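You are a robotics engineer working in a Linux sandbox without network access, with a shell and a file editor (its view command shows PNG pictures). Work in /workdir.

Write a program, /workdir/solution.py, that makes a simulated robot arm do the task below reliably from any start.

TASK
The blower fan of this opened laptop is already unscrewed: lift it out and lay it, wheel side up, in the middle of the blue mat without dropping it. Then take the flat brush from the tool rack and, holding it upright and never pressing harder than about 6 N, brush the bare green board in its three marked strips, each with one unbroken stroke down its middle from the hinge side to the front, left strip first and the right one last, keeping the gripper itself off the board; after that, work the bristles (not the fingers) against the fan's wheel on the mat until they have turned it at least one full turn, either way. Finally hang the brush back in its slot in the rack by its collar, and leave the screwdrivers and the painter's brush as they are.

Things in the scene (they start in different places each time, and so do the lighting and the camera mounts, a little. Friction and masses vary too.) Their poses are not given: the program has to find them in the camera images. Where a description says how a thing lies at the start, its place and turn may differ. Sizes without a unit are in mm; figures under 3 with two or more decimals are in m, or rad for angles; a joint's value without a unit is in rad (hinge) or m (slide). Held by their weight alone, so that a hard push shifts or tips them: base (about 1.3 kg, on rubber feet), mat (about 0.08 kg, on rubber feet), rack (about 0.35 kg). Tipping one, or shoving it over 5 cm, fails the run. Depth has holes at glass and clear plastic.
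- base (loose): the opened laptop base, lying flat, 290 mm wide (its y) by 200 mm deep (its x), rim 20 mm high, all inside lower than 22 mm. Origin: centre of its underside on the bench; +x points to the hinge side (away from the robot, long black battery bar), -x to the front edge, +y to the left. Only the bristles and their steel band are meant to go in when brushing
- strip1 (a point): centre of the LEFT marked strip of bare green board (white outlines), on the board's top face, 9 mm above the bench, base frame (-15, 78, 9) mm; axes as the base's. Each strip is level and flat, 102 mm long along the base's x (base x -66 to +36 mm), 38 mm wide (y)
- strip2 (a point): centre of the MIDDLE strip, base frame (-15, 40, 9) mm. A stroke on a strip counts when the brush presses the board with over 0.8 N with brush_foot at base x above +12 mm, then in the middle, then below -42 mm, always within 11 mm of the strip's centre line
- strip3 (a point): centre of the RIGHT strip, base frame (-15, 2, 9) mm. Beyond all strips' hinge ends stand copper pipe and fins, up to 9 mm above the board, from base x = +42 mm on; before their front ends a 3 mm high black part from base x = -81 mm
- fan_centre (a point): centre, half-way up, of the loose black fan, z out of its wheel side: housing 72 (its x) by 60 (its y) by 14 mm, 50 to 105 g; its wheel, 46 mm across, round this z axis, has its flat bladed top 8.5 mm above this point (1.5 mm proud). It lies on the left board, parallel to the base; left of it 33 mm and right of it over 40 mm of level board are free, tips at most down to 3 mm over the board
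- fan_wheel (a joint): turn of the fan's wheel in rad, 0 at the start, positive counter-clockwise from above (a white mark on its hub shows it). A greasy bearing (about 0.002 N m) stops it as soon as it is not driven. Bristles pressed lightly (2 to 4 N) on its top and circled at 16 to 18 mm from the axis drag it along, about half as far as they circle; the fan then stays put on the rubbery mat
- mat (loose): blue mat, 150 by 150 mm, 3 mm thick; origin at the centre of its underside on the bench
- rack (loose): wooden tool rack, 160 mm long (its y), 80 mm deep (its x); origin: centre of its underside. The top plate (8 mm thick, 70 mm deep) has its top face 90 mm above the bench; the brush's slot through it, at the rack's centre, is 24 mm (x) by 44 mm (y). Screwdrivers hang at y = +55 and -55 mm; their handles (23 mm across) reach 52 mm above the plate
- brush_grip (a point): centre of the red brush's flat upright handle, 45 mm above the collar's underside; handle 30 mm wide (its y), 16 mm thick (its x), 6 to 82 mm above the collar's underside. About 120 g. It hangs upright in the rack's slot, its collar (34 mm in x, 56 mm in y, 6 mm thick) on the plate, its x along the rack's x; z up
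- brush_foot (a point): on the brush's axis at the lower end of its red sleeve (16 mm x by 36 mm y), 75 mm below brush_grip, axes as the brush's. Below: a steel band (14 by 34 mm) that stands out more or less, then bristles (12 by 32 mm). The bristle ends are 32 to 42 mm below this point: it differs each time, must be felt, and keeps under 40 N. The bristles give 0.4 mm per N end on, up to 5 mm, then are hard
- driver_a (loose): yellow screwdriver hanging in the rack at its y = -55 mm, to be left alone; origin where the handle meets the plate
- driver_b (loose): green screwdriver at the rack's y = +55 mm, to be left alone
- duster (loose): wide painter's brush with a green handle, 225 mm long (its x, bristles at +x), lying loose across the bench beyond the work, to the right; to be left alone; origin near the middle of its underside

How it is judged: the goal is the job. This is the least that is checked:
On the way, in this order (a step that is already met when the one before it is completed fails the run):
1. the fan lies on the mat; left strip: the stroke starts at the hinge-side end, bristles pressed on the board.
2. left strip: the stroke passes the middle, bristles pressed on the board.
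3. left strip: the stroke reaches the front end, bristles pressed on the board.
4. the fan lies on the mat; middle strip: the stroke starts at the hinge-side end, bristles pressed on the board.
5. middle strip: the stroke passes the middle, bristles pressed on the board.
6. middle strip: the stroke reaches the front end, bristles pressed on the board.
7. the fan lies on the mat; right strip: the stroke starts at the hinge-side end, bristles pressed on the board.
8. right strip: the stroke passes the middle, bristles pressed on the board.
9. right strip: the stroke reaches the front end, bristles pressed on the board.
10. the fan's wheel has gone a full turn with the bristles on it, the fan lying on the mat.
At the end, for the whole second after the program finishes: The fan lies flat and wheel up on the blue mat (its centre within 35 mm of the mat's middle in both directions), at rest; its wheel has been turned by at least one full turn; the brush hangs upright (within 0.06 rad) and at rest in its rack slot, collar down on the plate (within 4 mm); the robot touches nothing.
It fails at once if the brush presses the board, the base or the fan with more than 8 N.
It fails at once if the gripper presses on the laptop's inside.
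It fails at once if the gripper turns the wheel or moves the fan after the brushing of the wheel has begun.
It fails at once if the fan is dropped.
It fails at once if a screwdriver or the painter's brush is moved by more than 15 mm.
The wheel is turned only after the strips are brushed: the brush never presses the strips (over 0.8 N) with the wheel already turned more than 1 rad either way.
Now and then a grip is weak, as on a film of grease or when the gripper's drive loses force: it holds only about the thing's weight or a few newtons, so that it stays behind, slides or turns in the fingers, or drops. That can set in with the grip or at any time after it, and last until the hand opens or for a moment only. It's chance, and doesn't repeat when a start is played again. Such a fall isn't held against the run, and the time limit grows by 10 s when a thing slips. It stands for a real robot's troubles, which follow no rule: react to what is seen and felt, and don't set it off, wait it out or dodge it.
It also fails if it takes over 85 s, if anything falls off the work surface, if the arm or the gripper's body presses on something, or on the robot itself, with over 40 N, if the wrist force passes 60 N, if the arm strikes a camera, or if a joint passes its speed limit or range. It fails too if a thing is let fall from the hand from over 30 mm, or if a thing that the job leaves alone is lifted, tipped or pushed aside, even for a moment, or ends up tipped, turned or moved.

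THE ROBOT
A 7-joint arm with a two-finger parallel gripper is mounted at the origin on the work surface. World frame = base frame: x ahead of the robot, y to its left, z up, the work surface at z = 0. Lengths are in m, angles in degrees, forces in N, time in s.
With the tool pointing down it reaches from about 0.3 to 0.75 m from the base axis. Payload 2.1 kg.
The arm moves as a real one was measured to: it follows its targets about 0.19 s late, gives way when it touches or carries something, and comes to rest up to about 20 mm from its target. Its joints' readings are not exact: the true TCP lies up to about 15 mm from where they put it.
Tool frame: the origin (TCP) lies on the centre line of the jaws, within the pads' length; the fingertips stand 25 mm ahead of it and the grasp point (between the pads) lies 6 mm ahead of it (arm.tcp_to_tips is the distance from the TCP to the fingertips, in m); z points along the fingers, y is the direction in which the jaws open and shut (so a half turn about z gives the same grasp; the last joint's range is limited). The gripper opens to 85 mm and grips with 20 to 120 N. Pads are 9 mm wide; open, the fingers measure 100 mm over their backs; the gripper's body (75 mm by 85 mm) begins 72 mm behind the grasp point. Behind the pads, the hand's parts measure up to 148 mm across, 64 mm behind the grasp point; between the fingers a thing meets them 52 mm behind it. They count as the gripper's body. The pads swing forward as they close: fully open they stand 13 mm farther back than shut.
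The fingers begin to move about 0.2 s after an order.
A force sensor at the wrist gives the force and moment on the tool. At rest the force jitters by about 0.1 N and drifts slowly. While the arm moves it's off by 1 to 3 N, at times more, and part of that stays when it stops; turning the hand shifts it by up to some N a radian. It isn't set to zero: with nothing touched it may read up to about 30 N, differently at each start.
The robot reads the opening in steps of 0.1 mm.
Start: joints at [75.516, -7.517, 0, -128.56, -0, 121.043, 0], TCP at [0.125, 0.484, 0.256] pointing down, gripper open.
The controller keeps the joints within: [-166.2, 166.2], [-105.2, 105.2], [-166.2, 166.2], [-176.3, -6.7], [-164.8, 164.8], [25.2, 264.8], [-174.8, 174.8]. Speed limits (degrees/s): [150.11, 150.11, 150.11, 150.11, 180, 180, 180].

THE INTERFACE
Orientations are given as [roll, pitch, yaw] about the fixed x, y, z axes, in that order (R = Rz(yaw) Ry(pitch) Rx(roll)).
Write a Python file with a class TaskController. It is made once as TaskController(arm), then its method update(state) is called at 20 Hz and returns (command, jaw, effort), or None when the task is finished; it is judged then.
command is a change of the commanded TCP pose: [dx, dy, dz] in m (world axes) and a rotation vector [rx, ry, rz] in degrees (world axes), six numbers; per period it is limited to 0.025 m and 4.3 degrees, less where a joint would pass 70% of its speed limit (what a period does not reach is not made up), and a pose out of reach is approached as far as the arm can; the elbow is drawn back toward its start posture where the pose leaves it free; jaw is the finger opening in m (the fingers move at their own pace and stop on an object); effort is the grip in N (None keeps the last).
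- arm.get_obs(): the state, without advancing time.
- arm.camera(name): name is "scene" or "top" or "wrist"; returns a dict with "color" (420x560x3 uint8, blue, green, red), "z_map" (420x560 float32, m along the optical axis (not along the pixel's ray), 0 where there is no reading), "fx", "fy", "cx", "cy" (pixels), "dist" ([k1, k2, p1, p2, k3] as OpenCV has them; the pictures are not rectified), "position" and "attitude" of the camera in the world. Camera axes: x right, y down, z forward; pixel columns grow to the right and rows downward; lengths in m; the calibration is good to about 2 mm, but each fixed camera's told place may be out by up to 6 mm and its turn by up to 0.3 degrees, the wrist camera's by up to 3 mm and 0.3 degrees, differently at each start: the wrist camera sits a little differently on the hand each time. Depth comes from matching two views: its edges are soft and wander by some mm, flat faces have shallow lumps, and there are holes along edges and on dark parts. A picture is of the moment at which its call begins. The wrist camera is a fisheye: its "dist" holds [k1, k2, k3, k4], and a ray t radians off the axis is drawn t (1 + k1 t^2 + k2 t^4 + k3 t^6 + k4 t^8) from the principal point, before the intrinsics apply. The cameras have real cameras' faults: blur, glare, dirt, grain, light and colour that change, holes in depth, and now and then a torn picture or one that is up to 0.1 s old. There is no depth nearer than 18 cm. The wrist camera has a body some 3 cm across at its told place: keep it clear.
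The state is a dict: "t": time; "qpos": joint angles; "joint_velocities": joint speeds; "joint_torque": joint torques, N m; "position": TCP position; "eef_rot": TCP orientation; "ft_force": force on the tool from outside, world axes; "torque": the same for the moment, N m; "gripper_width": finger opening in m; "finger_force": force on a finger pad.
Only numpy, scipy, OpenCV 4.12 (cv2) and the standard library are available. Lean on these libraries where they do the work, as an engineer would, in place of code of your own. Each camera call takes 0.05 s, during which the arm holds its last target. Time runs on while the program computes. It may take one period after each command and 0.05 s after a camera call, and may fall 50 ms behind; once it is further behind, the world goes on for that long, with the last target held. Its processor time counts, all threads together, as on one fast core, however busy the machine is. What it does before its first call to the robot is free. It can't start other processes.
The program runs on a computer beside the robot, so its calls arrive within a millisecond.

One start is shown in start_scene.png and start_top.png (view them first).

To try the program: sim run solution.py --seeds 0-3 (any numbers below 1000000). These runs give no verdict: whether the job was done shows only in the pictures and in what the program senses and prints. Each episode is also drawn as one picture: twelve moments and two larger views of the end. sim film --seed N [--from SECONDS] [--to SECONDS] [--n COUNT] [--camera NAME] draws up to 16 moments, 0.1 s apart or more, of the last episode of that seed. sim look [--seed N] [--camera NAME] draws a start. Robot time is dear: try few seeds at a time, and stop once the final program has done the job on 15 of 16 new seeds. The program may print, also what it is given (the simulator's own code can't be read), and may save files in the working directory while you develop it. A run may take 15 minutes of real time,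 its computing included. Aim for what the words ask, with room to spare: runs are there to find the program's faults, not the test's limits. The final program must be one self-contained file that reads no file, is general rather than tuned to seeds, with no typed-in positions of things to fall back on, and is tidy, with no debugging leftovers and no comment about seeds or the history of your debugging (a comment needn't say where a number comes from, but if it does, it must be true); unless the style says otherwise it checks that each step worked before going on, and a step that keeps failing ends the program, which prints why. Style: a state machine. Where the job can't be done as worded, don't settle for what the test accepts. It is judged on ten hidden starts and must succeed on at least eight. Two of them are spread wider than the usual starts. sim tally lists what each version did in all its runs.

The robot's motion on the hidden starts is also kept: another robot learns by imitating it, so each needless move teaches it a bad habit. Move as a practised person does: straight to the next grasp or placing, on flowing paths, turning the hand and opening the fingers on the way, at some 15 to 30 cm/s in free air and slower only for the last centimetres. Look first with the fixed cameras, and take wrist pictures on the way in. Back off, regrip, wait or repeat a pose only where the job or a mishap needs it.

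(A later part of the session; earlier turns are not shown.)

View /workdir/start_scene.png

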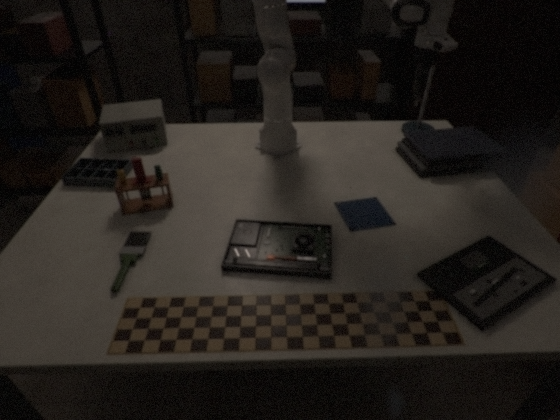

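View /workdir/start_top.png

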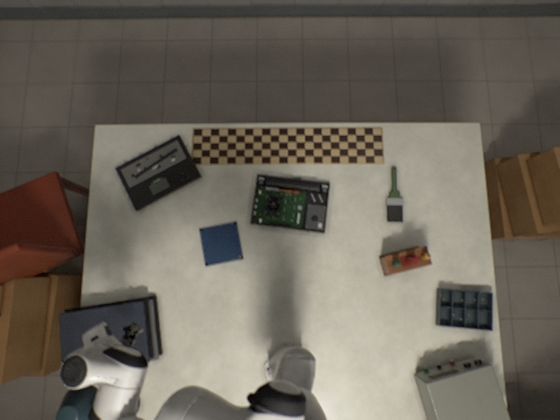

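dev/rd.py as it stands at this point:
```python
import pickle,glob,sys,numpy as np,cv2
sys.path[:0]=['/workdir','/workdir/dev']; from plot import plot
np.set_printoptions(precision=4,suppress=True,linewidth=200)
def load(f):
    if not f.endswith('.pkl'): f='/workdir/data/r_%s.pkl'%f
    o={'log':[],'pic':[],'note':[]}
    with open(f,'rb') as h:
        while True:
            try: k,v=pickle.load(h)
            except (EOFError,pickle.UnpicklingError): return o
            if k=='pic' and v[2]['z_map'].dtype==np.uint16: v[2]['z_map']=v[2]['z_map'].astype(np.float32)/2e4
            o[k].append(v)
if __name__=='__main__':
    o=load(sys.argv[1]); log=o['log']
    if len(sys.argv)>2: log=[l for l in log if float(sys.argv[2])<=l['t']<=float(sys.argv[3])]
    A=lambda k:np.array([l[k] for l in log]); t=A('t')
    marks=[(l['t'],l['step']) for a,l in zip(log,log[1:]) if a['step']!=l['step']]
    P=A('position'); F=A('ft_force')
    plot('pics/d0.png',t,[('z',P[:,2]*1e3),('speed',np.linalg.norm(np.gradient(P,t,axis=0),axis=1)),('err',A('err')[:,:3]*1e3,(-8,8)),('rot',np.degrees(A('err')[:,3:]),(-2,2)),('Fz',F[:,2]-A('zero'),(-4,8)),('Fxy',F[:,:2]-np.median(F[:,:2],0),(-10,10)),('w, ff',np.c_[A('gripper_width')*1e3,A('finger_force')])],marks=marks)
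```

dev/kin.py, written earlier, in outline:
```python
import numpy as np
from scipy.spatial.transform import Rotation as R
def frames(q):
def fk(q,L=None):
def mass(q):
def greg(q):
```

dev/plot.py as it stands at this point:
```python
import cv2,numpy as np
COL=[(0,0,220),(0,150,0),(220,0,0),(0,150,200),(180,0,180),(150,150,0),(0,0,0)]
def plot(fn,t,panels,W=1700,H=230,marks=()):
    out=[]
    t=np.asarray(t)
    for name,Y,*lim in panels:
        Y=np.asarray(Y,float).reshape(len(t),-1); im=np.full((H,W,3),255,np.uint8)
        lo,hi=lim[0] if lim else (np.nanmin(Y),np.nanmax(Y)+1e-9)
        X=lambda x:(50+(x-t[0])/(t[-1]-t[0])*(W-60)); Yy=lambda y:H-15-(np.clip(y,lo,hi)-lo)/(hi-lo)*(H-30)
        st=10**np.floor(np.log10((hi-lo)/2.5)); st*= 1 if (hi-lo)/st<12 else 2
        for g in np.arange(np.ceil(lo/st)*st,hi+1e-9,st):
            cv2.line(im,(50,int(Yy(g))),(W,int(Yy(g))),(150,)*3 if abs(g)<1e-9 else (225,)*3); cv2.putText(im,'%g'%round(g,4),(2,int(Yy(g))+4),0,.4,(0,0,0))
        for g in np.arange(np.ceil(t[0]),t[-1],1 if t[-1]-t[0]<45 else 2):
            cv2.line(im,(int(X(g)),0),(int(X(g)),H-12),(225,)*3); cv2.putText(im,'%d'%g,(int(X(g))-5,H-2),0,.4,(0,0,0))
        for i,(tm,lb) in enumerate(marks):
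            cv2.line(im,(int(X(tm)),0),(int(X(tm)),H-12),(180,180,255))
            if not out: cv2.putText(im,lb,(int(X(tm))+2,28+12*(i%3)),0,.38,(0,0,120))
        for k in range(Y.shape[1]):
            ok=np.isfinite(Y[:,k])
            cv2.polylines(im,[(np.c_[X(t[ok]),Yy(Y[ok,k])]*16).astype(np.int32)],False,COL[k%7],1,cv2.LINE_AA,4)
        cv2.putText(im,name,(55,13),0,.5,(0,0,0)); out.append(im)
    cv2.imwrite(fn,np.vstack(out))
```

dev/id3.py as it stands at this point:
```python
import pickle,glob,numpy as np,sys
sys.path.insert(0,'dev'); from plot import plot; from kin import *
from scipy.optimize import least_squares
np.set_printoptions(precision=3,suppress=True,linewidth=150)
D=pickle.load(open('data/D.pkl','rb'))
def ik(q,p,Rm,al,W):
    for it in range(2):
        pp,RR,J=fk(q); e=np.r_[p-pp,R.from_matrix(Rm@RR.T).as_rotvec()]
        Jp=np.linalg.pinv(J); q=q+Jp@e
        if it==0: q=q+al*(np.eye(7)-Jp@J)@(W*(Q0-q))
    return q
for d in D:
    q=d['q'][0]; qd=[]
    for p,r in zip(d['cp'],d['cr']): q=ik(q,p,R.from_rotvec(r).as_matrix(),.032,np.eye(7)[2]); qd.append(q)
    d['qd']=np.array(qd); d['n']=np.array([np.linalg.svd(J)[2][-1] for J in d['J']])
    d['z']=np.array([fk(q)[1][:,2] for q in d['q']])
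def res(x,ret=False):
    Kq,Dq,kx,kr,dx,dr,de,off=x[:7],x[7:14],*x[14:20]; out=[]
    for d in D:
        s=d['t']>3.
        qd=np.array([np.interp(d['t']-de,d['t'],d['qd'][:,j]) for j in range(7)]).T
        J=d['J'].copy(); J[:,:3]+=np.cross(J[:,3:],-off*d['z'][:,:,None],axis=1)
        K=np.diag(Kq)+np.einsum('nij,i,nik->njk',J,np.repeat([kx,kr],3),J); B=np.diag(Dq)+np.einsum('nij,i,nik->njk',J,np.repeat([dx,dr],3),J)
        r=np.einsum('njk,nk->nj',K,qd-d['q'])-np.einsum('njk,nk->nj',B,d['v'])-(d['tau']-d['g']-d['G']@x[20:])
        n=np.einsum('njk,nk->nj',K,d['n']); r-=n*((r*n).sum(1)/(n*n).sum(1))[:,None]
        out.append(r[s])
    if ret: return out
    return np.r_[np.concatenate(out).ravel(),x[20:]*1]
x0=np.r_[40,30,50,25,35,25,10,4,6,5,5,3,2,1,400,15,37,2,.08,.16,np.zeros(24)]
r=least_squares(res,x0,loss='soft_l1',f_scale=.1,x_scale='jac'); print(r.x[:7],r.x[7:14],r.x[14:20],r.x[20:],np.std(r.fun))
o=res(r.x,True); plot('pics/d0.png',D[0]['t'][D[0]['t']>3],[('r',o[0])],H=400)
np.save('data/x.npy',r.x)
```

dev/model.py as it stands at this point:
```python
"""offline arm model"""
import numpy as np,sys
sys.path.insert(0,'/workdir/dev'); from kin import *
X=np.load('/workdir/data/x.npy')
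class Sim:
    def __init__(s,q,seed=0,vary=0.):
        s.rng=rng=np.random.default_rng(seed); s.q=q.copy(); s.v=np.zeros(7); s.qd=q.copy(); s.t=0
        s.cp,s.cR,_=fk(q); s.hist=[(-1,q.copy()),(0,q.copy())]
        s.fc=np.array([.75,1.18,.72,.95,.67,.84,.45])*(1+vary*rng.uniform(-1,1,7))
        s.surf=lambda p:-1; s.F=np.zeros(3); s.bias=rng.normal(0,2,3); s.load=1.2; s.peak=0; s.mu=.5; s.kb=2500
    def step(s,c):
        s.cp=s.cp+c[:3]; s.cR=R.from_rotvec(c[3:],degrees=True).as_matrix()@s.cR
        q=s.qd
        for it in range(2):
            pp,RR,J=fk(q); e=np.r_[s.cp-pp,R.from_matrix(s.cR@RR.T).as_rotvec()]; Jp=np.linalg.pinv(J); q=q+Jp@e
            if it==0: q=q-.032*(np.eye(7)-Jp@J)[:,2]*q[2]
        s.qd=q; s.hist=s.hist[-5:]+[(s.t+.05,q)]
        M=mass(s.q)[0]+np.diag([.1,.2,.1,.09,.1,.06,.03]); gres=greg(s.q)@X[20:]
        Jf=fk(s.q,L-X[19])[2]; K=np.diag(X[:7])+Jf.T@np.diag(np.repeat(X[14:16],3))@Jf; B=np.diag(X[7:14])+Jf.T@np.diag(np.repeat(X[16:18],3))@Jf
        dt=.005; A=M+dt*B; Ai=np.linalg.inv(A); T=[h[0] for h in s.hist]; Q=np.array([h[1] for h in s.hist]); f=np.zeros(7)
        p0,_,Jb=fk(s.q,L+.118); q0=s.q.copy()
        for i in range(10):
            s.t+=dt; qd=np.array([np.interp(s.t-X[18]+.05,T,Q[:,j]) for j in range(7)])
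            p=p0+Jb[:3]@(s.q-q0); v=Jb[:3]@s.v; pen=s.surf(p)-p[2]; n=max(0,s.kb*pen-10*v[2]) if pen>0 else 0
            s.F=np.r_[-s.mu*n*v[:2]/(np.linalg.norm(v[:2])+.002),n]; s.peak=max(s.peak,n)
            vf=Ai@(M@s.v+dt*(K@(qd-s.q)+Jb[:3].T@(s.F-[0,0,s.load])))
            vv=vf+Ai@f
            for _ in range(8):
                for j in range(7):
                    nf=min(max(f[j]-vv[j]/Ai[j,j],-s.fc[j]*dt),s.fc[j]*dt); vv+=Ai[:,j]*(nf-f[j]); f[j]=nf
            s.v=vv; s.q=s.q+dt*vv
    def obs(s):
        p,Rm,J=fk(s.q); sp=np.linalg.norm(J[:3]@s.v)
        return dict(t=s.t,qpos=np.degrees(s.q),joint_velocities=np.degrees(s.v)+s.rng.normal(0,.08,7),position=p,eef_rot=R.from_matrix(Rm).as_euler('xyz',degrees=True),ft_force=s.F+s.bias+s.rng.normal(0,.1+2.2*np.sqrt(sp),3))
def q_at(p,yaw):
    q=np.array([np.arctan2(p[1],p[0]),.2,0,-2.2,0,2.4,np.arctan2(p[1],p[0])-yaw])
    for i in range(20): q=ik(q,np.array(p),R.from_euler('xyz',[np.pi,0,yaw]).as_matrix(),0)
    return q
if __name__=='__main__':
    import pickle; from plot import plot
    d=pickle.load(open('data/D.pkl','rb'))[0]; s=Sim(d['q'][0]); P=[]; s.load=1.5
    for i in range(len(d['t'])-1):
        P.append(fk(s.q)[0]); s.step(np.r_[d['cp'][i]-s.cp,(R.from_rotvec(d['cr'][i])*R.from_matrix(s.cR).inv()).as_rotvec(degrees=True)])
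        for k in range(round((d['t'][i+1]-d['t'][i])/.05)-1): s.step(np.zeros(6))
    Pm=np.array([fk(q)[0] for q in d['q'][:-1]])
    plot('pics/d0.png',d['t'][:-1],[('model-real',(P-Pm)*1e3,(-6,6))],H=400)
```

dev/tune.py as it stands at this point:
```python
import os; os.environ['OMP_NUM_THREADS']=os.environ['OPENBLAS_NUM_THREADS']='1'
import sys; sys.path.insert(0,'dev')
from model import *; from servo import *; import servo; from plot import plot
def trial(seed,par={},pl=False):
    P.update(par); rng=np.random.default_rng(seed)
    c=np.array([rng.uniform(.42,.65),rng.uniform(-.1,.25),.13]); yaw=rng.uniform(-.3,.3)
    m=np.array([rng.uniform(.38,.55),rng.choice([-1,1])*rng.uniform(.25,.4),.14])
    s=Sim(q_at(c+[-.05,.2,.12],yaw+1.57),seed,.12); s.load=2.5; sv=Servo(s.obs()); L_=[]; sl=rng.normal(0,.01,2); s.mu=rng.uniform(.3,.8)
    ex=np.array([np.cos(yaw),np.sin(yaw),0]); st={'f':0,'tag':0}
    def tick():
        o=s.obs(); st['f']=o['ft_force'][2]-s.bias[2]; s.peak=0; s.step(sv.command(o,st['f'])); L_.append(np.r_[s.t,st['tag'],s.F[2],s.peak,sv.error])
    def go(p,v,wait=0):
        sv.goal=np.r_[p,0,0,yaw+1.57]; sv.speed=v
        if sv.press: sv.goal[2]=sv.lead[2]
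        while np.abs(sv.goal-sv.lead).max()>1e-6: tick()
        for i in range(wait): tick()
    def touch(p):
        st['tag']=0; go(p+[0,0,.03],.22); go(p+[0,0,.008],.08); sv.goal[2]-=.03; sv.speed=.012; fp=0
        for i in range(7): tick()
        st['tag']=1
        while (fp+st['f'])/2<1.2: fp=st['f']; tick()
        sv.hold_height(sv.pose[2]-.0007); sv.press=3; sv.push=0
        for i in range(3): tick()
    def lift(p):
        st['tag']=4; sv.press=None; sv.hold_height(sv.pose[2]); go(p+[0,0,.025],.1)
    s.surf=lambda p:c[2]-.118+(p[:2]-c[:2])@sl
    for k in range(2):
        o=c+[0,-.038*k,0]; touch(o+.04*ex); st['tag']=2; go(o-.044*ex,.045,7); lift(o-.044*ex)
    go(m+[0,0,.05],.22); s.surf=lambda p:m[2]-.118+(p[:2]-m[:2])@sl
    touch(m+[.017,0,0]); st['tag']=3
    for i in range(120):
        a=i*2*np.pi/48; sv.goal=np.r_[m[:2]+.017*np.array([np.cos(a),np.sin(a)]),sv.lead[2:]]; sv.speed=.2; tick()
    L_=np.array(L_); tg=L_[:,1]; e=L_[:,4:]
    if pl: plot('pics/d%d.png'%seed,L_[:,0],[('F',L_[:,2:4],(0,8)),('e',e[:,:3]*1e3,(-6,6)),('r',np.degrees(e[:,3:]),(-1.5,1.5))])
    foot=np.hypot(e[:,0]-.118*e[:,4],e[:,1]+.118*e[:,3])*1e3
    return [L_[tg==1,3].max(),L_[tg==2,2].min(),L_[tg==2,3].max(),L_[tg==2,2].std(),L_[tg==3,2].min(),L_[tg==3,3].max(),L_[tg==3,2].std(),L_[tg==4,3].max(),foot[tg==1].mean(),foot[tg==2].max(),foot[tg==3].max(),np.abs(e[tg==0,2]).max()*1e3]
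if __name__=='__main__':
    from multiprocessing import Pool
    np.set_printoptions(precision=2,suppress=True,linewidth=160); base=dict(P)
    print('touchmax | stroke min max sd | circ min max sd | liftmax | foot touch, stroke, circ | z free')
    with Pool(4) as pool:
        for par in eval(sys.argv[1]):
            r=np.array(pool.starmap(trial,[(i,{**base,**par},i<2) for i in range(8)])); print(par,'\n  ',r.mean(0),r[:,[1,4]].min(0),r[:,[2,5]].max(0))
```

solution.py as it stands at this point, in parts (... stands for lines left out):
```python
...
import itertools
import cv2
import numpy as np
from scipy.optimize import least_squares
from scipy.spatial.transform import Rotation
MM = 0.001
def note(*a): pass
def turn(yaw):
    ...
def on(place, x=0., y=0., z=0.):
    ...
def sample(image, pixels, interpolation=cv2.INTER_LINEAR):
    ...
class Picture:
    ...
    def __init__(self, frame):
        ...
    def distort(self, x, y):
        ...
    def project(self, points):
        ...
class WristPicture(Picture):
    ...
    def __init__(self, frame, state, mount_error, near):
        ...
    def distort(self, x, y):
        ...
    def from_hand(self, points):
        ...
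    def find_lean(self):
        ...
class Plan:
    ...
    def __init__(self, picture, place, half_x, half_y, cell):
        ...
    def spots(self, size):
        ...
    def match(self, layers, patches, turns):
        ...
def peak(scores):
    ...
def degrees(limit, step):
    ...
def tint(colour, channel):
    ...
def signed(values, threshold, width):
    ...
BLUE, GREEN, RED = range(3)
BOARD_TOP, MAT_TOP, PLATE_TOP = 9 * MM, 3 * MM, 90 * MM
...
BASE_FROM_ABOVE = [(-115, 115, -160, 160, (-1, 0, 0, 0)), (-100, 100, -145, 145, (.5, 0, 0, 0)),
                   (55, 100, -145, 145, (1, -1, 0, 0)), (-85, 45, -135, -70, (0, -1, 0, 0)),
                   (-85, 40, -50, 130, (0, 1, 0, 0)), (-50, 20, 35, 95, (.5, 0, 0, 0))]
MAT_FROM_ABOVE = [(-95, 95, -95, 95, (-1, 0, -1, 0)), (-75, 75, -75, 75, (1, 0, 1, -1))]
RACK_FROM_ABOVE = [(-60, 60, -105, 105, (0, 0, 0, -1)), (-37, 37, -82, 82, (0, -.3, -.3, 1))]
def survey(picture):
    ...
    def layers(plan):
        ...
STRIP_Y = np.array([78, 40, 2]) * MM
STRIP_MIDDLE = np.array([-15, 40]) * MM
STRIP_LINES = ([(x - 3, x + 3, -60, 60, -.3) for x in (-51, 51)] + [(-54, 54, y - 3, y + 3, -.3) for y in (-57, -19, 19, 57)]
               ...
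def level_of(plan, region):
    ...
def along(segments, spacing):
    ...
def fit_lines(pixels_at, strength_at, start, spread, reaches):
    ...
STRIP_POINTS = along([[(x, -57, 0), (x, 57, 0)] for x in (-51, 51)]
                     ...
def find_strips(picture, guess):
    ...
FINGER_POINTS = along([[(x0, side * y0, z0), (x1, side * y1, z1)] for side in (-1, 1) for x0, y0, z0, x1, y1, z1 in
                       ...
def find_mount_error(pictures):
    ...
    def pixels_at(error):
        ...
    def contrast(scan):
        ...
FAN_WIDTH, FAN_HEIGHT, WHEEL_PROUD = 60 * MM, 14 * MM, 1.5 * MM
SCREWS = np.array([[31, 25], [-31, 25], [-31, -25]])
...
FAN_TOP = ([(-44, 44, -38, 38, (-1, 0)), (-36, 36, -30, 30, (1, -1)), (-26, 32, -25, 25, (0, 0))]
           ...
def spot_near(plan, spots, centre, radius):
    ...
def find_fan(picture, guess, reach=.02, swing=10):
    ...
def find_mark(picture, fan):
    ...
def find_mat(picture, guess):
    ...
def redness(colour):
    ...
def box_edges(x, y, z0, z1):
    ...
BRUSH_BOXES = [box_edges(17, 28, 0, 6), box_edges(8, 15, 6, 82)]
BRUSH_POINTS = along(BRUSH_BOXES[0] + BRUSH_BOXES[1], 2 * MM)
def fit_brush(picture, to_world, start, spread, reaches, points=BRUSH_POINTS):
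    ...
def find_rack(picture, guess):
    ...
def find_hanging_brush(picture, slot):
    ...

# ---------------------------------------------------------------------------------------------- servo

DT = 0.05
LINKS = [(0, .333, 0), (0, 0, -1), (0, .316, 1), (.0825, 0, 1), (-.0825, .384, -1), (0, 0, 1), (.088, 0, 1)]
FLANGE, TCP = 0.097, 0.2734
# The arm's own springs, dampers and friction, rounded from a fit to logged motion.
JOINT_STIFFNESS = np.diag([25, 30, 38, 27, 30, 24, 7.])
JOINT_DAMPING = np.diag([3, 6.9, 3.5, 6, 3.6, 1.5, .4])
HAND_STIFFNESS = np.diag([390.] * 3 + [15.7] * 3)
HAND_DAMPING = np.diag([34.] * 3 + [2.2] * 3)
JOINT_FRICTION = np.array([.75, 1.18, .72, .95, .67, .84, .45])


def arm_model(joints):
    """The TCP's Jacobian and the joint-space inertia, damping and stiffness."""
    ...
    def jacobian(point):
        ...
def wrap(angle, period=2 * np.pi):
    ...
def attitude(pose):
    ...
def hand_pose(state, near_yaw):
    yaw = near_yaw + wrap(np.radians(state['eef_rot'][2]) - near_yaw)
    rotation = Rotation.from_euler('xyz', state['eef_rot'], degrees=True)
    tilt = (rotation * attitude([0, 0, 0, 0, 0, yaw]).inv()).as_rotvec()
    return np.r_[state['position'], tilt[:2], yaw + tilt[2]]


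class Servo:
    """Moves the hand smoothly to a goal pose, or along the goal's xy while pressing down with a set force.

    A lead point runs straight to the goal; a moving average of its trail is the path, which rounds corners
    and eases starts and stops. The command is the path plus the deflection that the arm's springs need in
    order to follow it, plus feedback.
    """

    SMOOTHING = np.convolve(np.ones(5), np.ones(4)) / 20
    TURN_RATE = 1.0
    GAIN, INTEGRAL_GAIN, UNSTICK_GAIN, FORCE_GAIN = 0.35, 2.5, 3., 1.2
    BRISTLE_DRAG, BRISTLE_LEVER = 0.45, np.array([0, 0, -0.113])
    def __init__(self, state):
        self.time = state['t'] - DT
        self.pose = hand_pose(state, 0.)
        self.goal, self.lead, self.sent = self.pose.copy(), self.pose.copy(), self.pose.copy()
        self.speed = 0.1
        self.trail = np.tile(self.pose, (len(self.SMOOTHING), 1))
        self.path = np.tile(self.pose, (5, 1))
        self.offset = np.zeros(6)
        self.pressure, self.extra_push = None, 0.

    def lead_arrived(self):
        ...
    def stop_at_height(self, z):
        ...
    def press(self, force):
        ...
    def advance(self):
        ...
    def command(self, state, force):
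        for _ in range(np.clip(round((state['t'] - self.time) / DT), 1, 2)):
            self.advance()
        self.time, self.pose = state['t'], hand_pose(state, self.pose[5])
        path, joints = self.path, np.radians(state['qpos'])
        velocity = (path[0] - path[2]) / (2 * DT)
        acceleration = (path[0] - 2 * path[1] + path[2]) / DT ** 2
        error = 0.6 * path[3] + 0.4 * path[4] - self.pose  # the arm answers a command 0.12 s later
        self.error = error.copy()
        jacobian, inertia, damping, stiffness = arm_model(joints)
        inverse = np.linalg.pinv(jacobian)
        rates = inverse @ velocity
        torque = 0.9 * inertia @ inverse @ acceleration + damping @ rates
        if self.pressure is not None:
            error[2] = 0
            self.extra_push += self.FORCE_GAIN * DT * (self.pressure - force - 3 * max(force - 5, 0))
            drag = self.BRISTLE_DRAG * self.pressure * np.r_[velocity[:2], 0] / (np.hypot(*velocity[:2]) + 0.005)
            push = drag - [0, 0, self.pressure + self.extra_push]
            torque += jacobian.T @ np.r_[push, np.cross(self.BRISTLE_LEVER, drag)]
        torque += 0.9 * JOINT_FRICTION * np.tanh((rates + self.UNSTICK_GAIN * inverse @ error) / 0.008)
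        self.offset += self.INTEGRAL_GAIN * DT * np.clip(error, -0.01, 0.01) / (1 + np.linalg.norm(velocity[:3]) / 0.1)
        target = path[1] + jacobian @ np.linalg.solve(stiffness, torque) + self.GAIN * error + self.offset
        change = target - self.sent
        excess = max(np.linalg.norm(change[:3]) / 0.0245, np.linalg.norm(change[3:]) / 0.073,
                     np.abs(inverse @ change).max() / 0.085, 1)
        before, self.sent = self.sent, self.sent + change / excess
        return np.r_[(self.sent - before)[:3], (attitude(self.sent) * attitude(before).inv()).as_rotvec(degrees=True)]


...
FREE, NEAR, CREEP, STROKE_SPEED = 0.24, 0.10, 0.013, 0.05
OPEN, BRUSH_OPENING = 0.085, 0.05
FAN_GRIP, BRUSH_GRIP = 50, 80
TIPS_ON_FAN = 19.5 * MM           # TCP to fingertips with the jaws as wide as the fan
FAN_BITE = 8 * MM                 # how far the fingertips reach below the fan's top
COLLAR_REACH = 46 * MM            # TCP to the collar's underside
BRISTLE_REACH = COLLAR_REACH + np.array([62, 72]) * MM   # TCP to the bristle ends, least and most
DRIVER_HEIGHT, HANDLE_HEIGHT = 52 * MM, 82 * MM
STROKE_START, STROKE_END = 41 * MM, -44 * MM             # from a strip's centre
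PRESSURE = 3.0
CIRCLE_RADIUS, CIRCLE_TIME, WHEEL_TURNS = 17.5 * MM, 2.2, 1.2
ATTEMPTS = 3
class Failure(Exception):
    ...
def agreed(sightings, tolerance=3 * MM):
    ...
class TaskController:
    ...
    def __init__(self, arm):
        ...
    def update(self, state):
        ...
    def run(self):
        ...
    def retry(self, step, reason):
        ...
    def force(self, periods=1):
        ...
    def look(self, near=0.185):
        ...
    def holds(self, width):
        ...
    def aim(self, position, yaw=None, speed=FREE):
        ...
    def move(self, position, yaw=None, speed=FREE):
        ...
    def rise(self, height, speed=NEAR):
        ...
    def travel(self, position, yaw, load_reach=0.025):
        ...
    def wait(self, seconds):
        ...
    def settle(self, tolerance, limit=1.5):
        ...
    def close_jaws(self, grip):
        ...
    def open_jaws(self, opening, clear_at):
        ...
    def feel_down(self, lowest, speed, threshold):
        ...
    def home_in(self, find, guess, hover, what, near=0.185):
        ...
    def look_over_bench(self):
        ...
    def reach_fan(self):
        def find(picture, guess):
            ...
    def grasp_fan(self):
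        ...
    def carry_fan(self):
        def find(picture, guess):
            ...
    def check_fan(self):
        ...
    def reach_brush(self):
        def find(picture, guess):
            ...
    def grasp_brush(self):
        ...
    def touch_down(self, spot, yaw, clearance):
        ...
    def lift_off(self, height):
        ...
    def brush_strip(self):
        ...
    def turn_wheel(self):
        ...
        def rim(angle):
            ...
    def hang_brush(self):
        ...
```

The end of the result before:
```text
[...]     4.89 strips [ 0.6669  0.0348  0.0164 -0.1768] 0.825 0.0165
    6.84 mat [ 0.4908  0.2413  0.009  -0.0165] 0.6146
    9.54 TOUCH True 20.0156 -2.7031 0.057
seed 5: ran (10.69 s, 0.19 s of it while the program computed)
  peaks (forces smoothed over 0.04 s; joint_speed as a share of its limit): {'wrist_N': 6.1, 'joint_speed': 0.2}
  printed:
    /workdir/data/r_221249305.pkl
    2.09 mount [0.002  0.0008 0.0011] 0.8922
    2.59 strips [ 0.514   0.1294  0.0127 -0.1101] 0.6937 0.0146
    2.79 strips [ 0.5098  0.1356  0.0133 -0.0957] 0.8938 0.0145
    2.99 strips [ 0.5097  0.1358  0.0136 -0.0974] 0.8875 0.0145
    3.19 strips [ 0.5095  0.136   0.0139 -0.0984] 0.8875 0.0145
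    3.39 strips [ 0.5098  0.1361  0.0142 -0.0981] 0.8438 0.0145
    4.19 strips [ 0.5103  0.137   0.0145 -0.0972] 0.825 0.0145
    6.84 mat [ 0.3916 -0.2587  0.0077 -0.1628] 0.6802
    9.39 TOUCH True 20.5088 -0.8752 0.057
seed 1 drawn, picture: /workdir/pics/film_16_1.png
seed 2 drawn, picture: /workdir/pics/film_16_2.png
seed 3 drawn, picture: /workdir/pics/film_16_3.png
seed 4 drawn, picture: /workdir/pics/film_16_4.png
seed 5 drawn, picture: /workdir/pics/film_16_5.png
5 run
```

```bash
cd /workdir; python3 dev/rd.py 221217498 7 12; cat > dev/id4.py <<'E'
from rd import *
from kin import *
from scipy.optimize import least_squares
import solution as S
D=[]
for n in ('221056021','221217820','221217838','221217700','221249305'):
    log=load(n)['log']; A=lambda k:np.array([l[k] for l in log])
    d=dict(t=A('t'),q=np.radians(A('qpos')),v=np.radians(A('joint_velocities')),tau=A('joint_torque'))
    q=d['q'][0]; qd=[]
    for s in A('sent'):
        for it in range(2):
            pp,RR,J=fk(q); e=np.r_[s[:3]-pp,R.from_matrix(S.attitude(s).as_matrix()@RR.T).as_rotvec()]; Jp=np.linalg.pinv(J); q=q+Jp@e
            if it==0: q=q-.032*(np.eye(7)-Jp@J)[:,2]*q[2]
        qd.append(q)
    d['qd']=np.array(qd); d['tc']=np.r_[d['t'][1:]-.05,d['t'][-1]]
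    d['J']=np.array([fk(q,.097)[2] for q in d['q']]); d['g']=np.array([mass(q)[1] for q in d['q']]); d['G']=np.array([greg(q) for q in d['q']]); d['n']=np.array([np.linalg.svd(J)[2][-1] for J in d['J']])
    dt=np.diff(d['t'],prepend=0); d['s']=(np.convolve(dt>.06,np.ones(9),'same')==0)&(d['t']>1)
    D.append(d)
def res(x,Ds):
    Kq,Dq,kx,kr,dx,dr,de=x[:7],x[7:14],*x[14:19]; out=[]
    for d in Ds:
        qd=np.array([np.interp(d['t']-de,d['tc'],d['qd'][:,j]) for j in range(7)]).T; J=d['J']
        K=np.diag(Kq)+np.einsum('nij,i,nik->njk',J,np.repeat([kx,kr],3),J); B=np.diag(Dq)+np.einsum('nij,i,nik->njk',J,np.repeat([dx,dr],3),J)
        r=np.einsum('njk,nk->nj',K,qd-d['q'])-np.einsum('njk,nk->nj',B,d['v'])-(d['tau']-d['g']-d['G']@x[20:])
        n=np.einsum('njk,nk->nj',K,d['n']); r-=n*((r*n).sum(1)/(n*n).sum(1))[:,None]
        out.append(r[d['s']])
    return np.r_[np.concatenate(out).ravel(),x[20:],x[19]-.176]
x0=np.load('data/x.npy')
for Ds in ([D[0]],D[1:],D):
    r=least_squares(res,x0,args=(Ds,),loss='soft_l1',f_scale=.1,x_scale='jac'); print(r.x[:7],r.x[7:14],r.x[14:19],np.std(r.fun))
E
python3 dev/id4.py
```

View /workdir/pics/d0.png

```text
[31.2831 27.2885 26.2228 24.1614 28.0226 21.9703  6.3837] [4.5336 6.0809 1.0009 5.045  1.2003 1.2085 0.1291] [393.9761  15.9999  35.8045   2.3957   0.1249] 0.10347517896209808
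[28.3552 28.0276 46.0828 26.2857 29.7547 24.3974  9.3838] [3.1533 6.3463 3.9619 5.648  2.541  2.0806 0.8291] [396.254   14.7999  37.7212   1.9972   0.1237] 0.07650944829634511
[25.5243 27.4646 36.1552 23.7435 29.0244 22.6015  7.207 ] [3.2832 6.2258 3.2291 5.0546 2.2246 1.4572 0.4345] [395.0306  16.1321  36.422    2.2673   0.1237] 0.104983366341364
```

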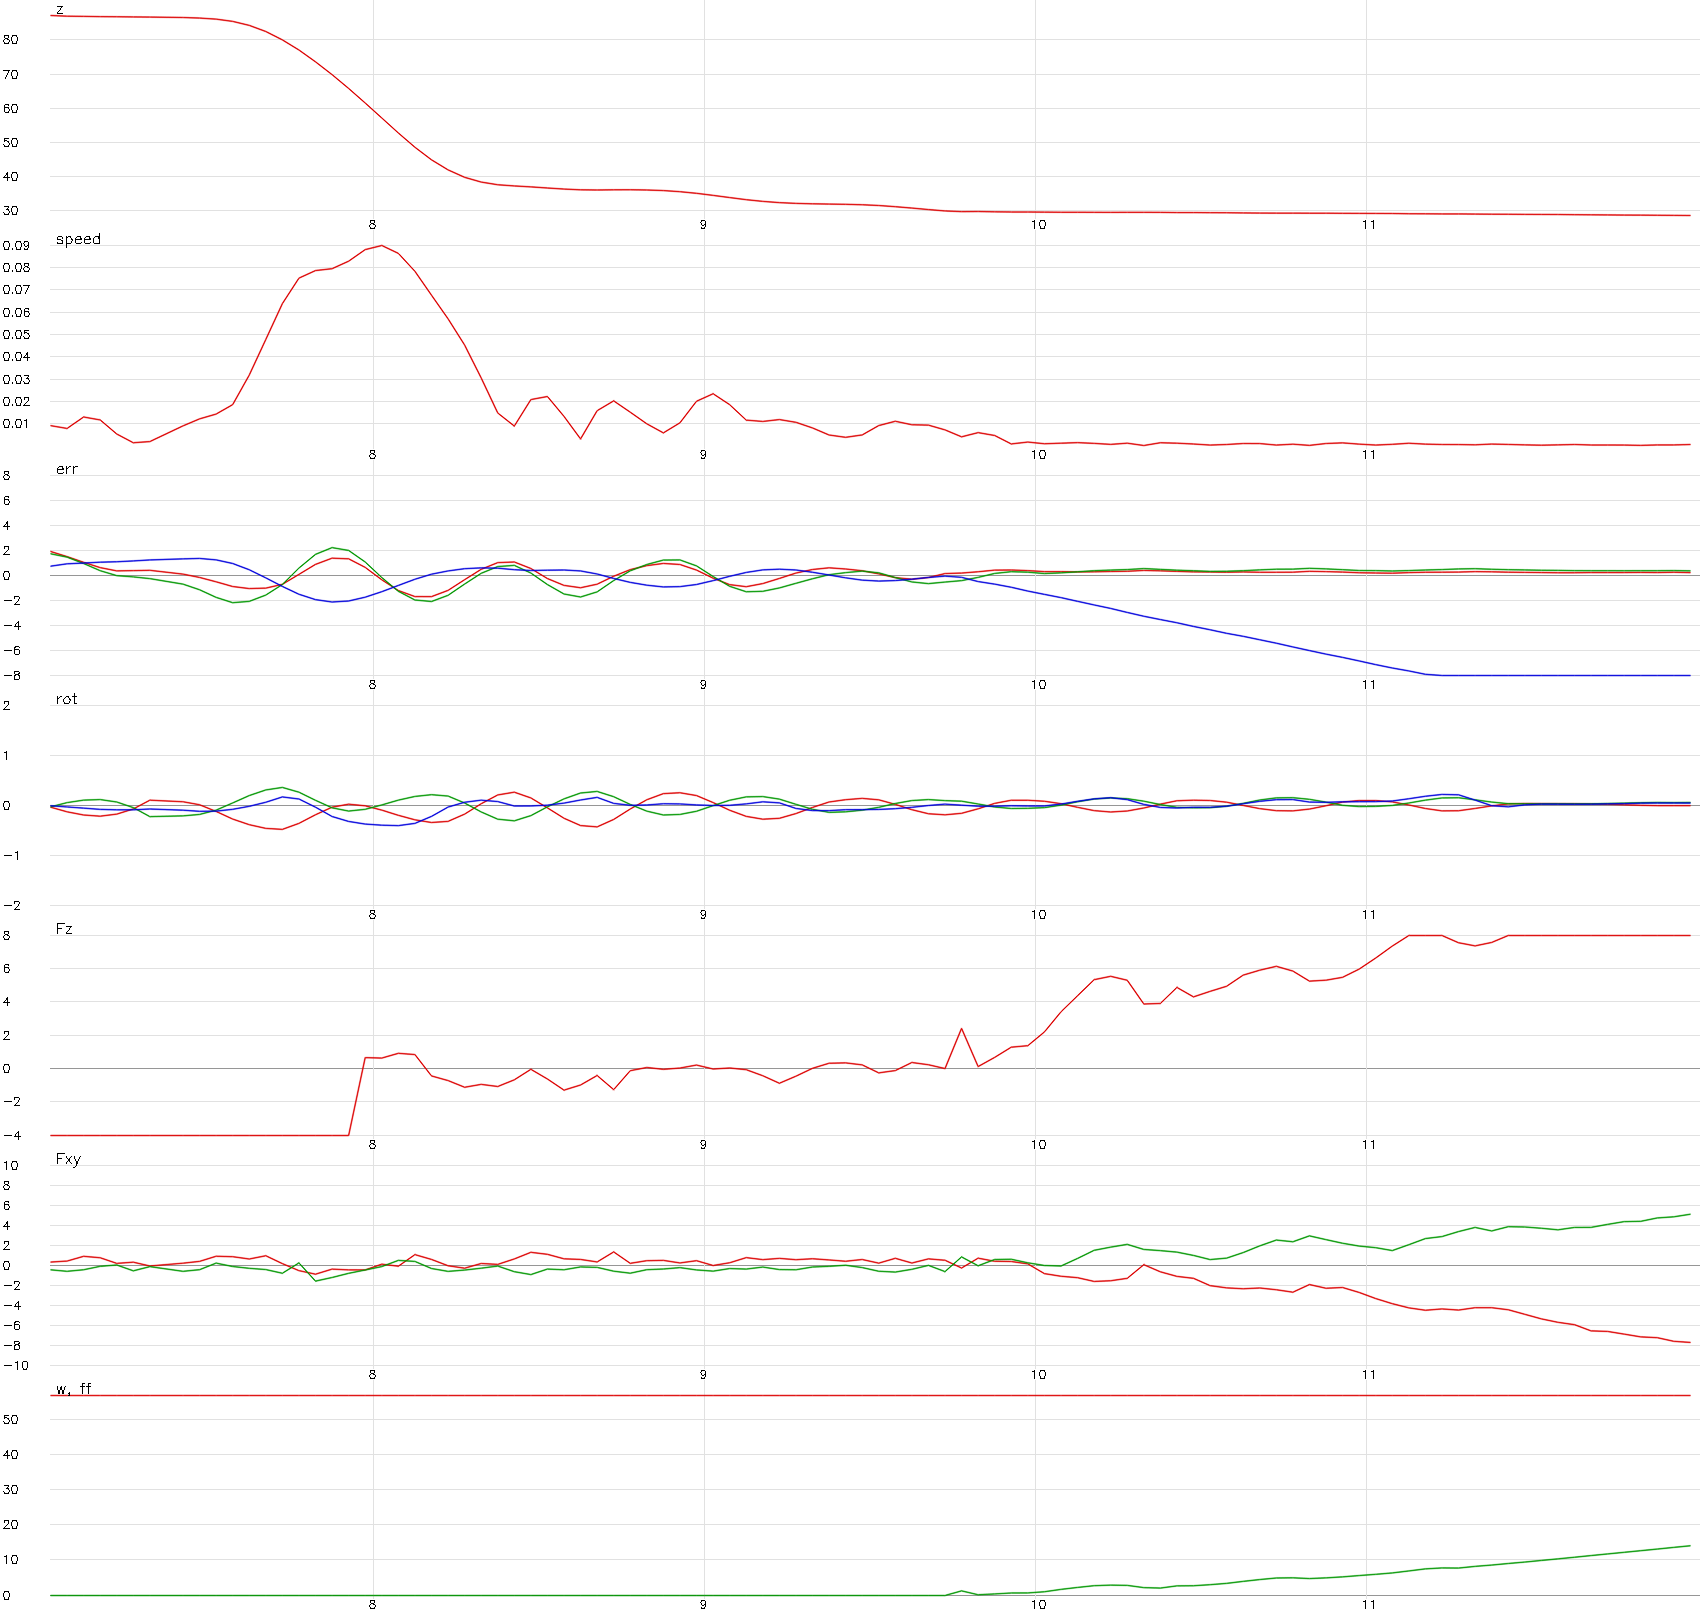

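```bash
cd /workdir; python3 - <<'E'
s=open('solution.py').read()
s=s.replace("JOINT_STIFFNESS = np.diag([25, 30, 38, 27, 30, 24, 7.])","JOINT_STIFFNESS = np.diag([27, 28, 38, 25, 29, 23, 8.])").replace("[3, 6.9, 3.5, 6, 3.6, 1.5, .4]","[3.3, 6.3, 3.3, 5.3, 2.5, 1.6, .5]").replace("[390.] * 3","[395.] * 3").replace("[34.] * 3","[36.] * 3")
s=s.replace("self.error = error.copy()","coming = error + self.LEAD * (error - self.error)\n        self.error = error.copy()").replace("            error[2] = 0\n","            error[2] = coming[2] = 0\n")
s=s.replace("torque += 0.9 * JOINT_FRICTION * np.tanh((rates + self.UNSTICK_GAIN * inverse @ error) / 0.008)","torque += self.FS * JOINT_FRICTION * np.tanh((rates + self.UNSTICK_GAIN * inverse @ coming) / self.V0)").replace("self.GAIN * error","self.GAIN * coming")
s=s.replace("    TURN_RATE = 1.0\n","    TURN_RATE = 1.0\n    LEAD, FS, V0 = 0, .9, .008\n").replace("self.offset = np.zeros(6)","self.offset, self.error = np.zeros(6), np.zeros(6)")
open('solution.py','w').write(s)
s=open('dev/model.py').read()
s=s.replace("        s.surf=","        s.X=X.copy(); s.X[:18]=np.r_[27,28,38,25,29,23,8,3.3,6.3,3.3,5.3,2.5,1.6,.5,395,15.7,36,2.2]*(1+np.r_[np.full(7,2.),np.full(7,3.),.3,.3,.6,.6]*vary*rng.uniform(-1,1,18))\n        s.surf=").replace("    def step(s,c):\n","    def step(s,c):\n        X=s.X\n")
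open('dev/model.py','w').write(s)
E
cat > dev/tune.py <<'E'
import os; os.environ['OMP_NUM_THREADS']=os.environ['OPENBLAS_NUM_THREADS']='1'
import sys; sys.path[:0]=['dev','.']
from model import *; from solution import Servo; from plot import plot
def trial(seed,par={},pl=False):
    rng=np.random.default_rng(seed)
    c=np.array([rng.uniform(.42,.67),rng.uniform(-.1,.25),.13]); yaw=rng.uniform(-.3,.3)
    m=np.array([rng.uniform(.38,.55),rng.choice([-1,1])*rng.uniform(.25,.4),.14])
    s=Sim(q_at(c+[-.05,.2,.12],yaw),seed,.12); s.load=2.5; sv=Servo(s.obs()); sv.__dict__.update(par); L_=[]; sl=rng.normal(0,.01,2); s.mu=rng.uniform(.3,.8)
    ex=np.array([np.cos(yaw),np.sin(yaw),0]); st={'f':0,'tag':0,'yaw':yaw}
    def tick():
        o=s.obs(); st['f']=o['ft_force'][2]-s.bias[2]; s.peak=0; s.step(sv.command(o,st['f'])); L_.append(np.r_[s.t,st['tag'],s.F[2],s.peak,sv.error])
    def go(p,v,wait=0):
        sv.goal=np.r_[p,0,0,st['yaw']]; sv.speed=v
        if sv.pressure: sv.goal[2]=sv.lead[2]
        while np.abs(sv.goal-sv.lead).max()>1e-6: tick()
        for i in range(wait): tick()
    def touch(p):
        st['tag']=0; go(p+[0,0,.03],.22); go(p+[0,0,.008],.07); sv.goal[2]-=.03; sv.speed=.013; fp=0
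        for i in range(9): tick()
        st['tag']=1
        while (fp+st['f'])/2<1.2: fp=st['f']; tick()
        sv.press(2.)
        for i in range(3): tick()
        sv.pressure=3
    def lift(p):
        st['tag']=4; sv.press(None); go(p+[0,0,.025],.1)
    go(c+[0,0,.05],.24); go(c+[0,0,-.085],.1); st['tag']=5; go(c+[0,0,-.097],.04,14); st['tag']=6; go(c+[0,0,-.097],.04,14); st['tag']=0; go(c+[0,0,.05],.2); st['yaw']+=1.57; go(c+[0,0,.06],.2)
    s.surf=lambda p:c[2]-.118+(p[:2]-c[:2])@sl
    for k in range(2):
        o=c+[0,-.038*k,0]; touch(o+.04*ex); st['tag']=2; go(o-.044*ex,.05,7); lift(o-.044*ex)
    go(m+[0,0,.05],.22); s.surf=lambda p:m[2]-.118+(p[:2]-m[:2])@sl
    touch(m+[.017,0,0]); st['tag']=3
    for i in range(90):
        a=i*2*np.pi/44; sv.goal=np.r_[m[:2]+.017*np.array([np.cos(a),np.sin(a)]),sv.lead[2:]]; sv.speed=.2; tick()
    L_=np.array(L_); tg=L_[:,1]; e=L_[:,4:]
    if pl: plot('pics/d%d.png'%seed,L_[:,0],[('F',L_[:,2:4],(0,8)),('e',e[:,:3]*1e3,(-6,6)),('r',np.degrees(e[:,3:]),(-1.5,1.5))])
    foot=np.hypot(e[:,0]-.118*e[:,4],e[:,1]+.118*e[:,3])*1e3
    return [L_[tg==1,3].max(),L_[tg==2,2].min(),L_[tg==2,3].max(),L_[tg==3,2].min(),L_[tg==3,3].max(),foot[tg==1].mean(),foot[tg==2].max(),foot[tg==3].mean(),np.abs(e[tg==5,2]).max()*1e3,np.linalg.norm(e[tg==6,:3],axis=1).max()*1e3,np.abs(np.diff(e[:,:3],axis=0)).mean()*1e4]
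if __name__=='__main__':
    from multiprocessing import Pool
    np.set_printoptions(precision=2,suppress=True,linewidth=160)
    print('touchmax | stroke min max | circ min max | foot touch, stroke, circ | z grasp, err grasp | wobble')
    with Pool(4) as pool:
        for par in eval(sys.argv[1]):
            r=np.array(pool.starmap(trial,[(i,par,i<2) for i in range(12)])); print(r.mean(0),r[:,[1,3]].min(0),r[:,[2,4,8]].max(0),par)
E
python3 dev/tune.py "[dict(UNSTICK_GAIN=u,GAIN=g,LEAD=l) for u in (0,1,2) for g in (0,.35) for l in (0,2)]+[{},dict(V0=.016),dict(V0=.016,LEAD=2),dict(UNSTICK_GAIN=1,FS=.75,LEAD=2),dict(UNSTICK_GAIN=1,LEAD=3.5),dict(UNSTICK_GAIN=1,LEAD=2,INTEGRAL_GAIN=1.5)]"
```

```text
touchmax | stroke min max | circ min max | foot touch, stroke, circ | z grasp, err grasp | wobble
[2.54 1.47 3.5  2.08 3.85 1.77 5.38 2.5  0.73 1.22 1.87] [0.53 1.19] [4.46 4.41 1.12] {'UNSTICK_GAIN': 0, 'GAIN': 0, 'LEAD': 0}
[2.54 1.47 3.5  2.08 3.85 1.77 5.38 2.5  0.73 1.22 1.87] [0.53 1.19] [4.46 4.41 1.12] {'UNSTICK_GAIN': 0, 'GAIN': 0, 'LEAD': 2}
[2.95 1.86 3.48 2.17 3.83 1.37 3.93 1.9  0.79 1.15 1.85] [0.44 1.17] [4.31 4.34 1.1 ] {'UNSTICK_GAIN': 0, 'GAIN': 0.35, 'LEAD': 0}
[2.53 1.86 3.52 2.16 3.82 1.37 3.55 1.81 0.74 1.13 1.66] [0.83 1.17] [4.35 4.39 1.  ] {'UNSTICK_GAIN': 0, 'GAIN': 0.35, 'LEAD': 2}
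[2.46 1.76 3.46 2.08 3.81 1.21 4.21 2.27 0.72 1.11 1.79] [1.27 1.19] [4.28 4.38 1.14] {'UNSTICK_GAIN': 1, 'GAIN': 0, 'LEAD': 0}
[2.47 1.68 3.47 2.08 3.84 1.27 4.39 2.24 0.72 1.12 1.78] [1.01 1.2 ] [4.25 4.38 1.14] {'UNSTICK_GAIN': 1, 'GAIN': 0, 'LEAD': 2}
[2.97 2.27 3.39 2.19 3.85 1.11 3.   1.73 0.78 1.03 1.83] [1.79 1.18] [3.98 4.34 1.1 ] {'UNSTICK_GAIN': 1, 'GAIN': 0.35, 'LEAD': 0}
[2.51 2.01 3.48 2.15 3.87 1.03 2.79 1.59 0.73 1.01 1.64] [1.09 1.18] [4.3  4.39 1.01] {'UNSTICK_GAIN': 1, 'GAIN': 0.35, 'LEAD': 2}
[2.69 1.97 3.44 2.13 3.84 1.07 3.24 2.14 0.72 0.97 1.76] [1.44 1.21] [4.3  4.38 1.15] {'UNSTICK_GAIN': 2, 'GAIN': 0, 'LEAD': 0}
[2.58 1.87 3.47 2.15 3.89 1.08 3.77 2.11 0.7  1.   1.75] [1.37 1.21] [4.24 4.38 1.13] {'UNSTICK_GAIN': 2, 'GAIN': 0, 'LEAD': 2}
[2.94 2.38 3.38 2.21 3.86 1.02 2.57 1.6  0.76 0.98 1.86] [1.87 1.1 ] [3.96 4.36 1.11] {'UNSTICK_GAIN': 2, 'GAIN': 0.35, 'LEAD': 0}
[2.59 2.11 3.49 2.14 3.91 0.9  2.32 1.52 0.71 0.91 1.67] [1.83 1.18] [4.31 4.4  1.02] {'UNSTICK_GAIN': 2, 'GAIN': 0.35, 'LEAD': 2}
[3.04 2.41 3.44 2.2  3.9  1.01 2.27 1.55 0.75 1.   1.91] [1.98 1.12] [4.14 4.37 1.12] {}
[3.32 2.56 3.55 2.16 3.98 1.06 2.57 1.6  0.84 0.98 1.89] [2.07 0.98] [4.08 4.49 1.19] {'V0': 0.016}
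[2.54 2.11 3.68 2.12 4.05 0.95 2.63 1.51 0.78 0.98 1.72] [1.79 1.08] [4.57 4.52 1.08] {'V0': 0.016, 'LEAD': 2}
[2.56 1.91 3.8  1.92 4.05 1.32 4.91 1.99 0.69 1.05 1.85] [1.49 0.79] [4.63 4.81 1.02] {'UNSTICK_GAIN': 1, 'FS': 0.75, 'LEAD': 2}
[2.46 1.96 3.52 2.12 3.89 1.07 2.69 1.55 0.7  0.96 1.63] [1.1  1.19] [4.44 4.41 1.02] {'UNSTICK_GAIN': 1, 'LEAD': 3.5}
[2.46 2.04 3.49 2.14 3.87 1.2  2.27 1.56 1.21 1.39 1.54] [1.44 1.14] [4.45 4.41 1.86] {'UNSTICK_GAIN': 1, 'LEAD': 2, 'INTEGRAL_GAIN': 1.5}
```

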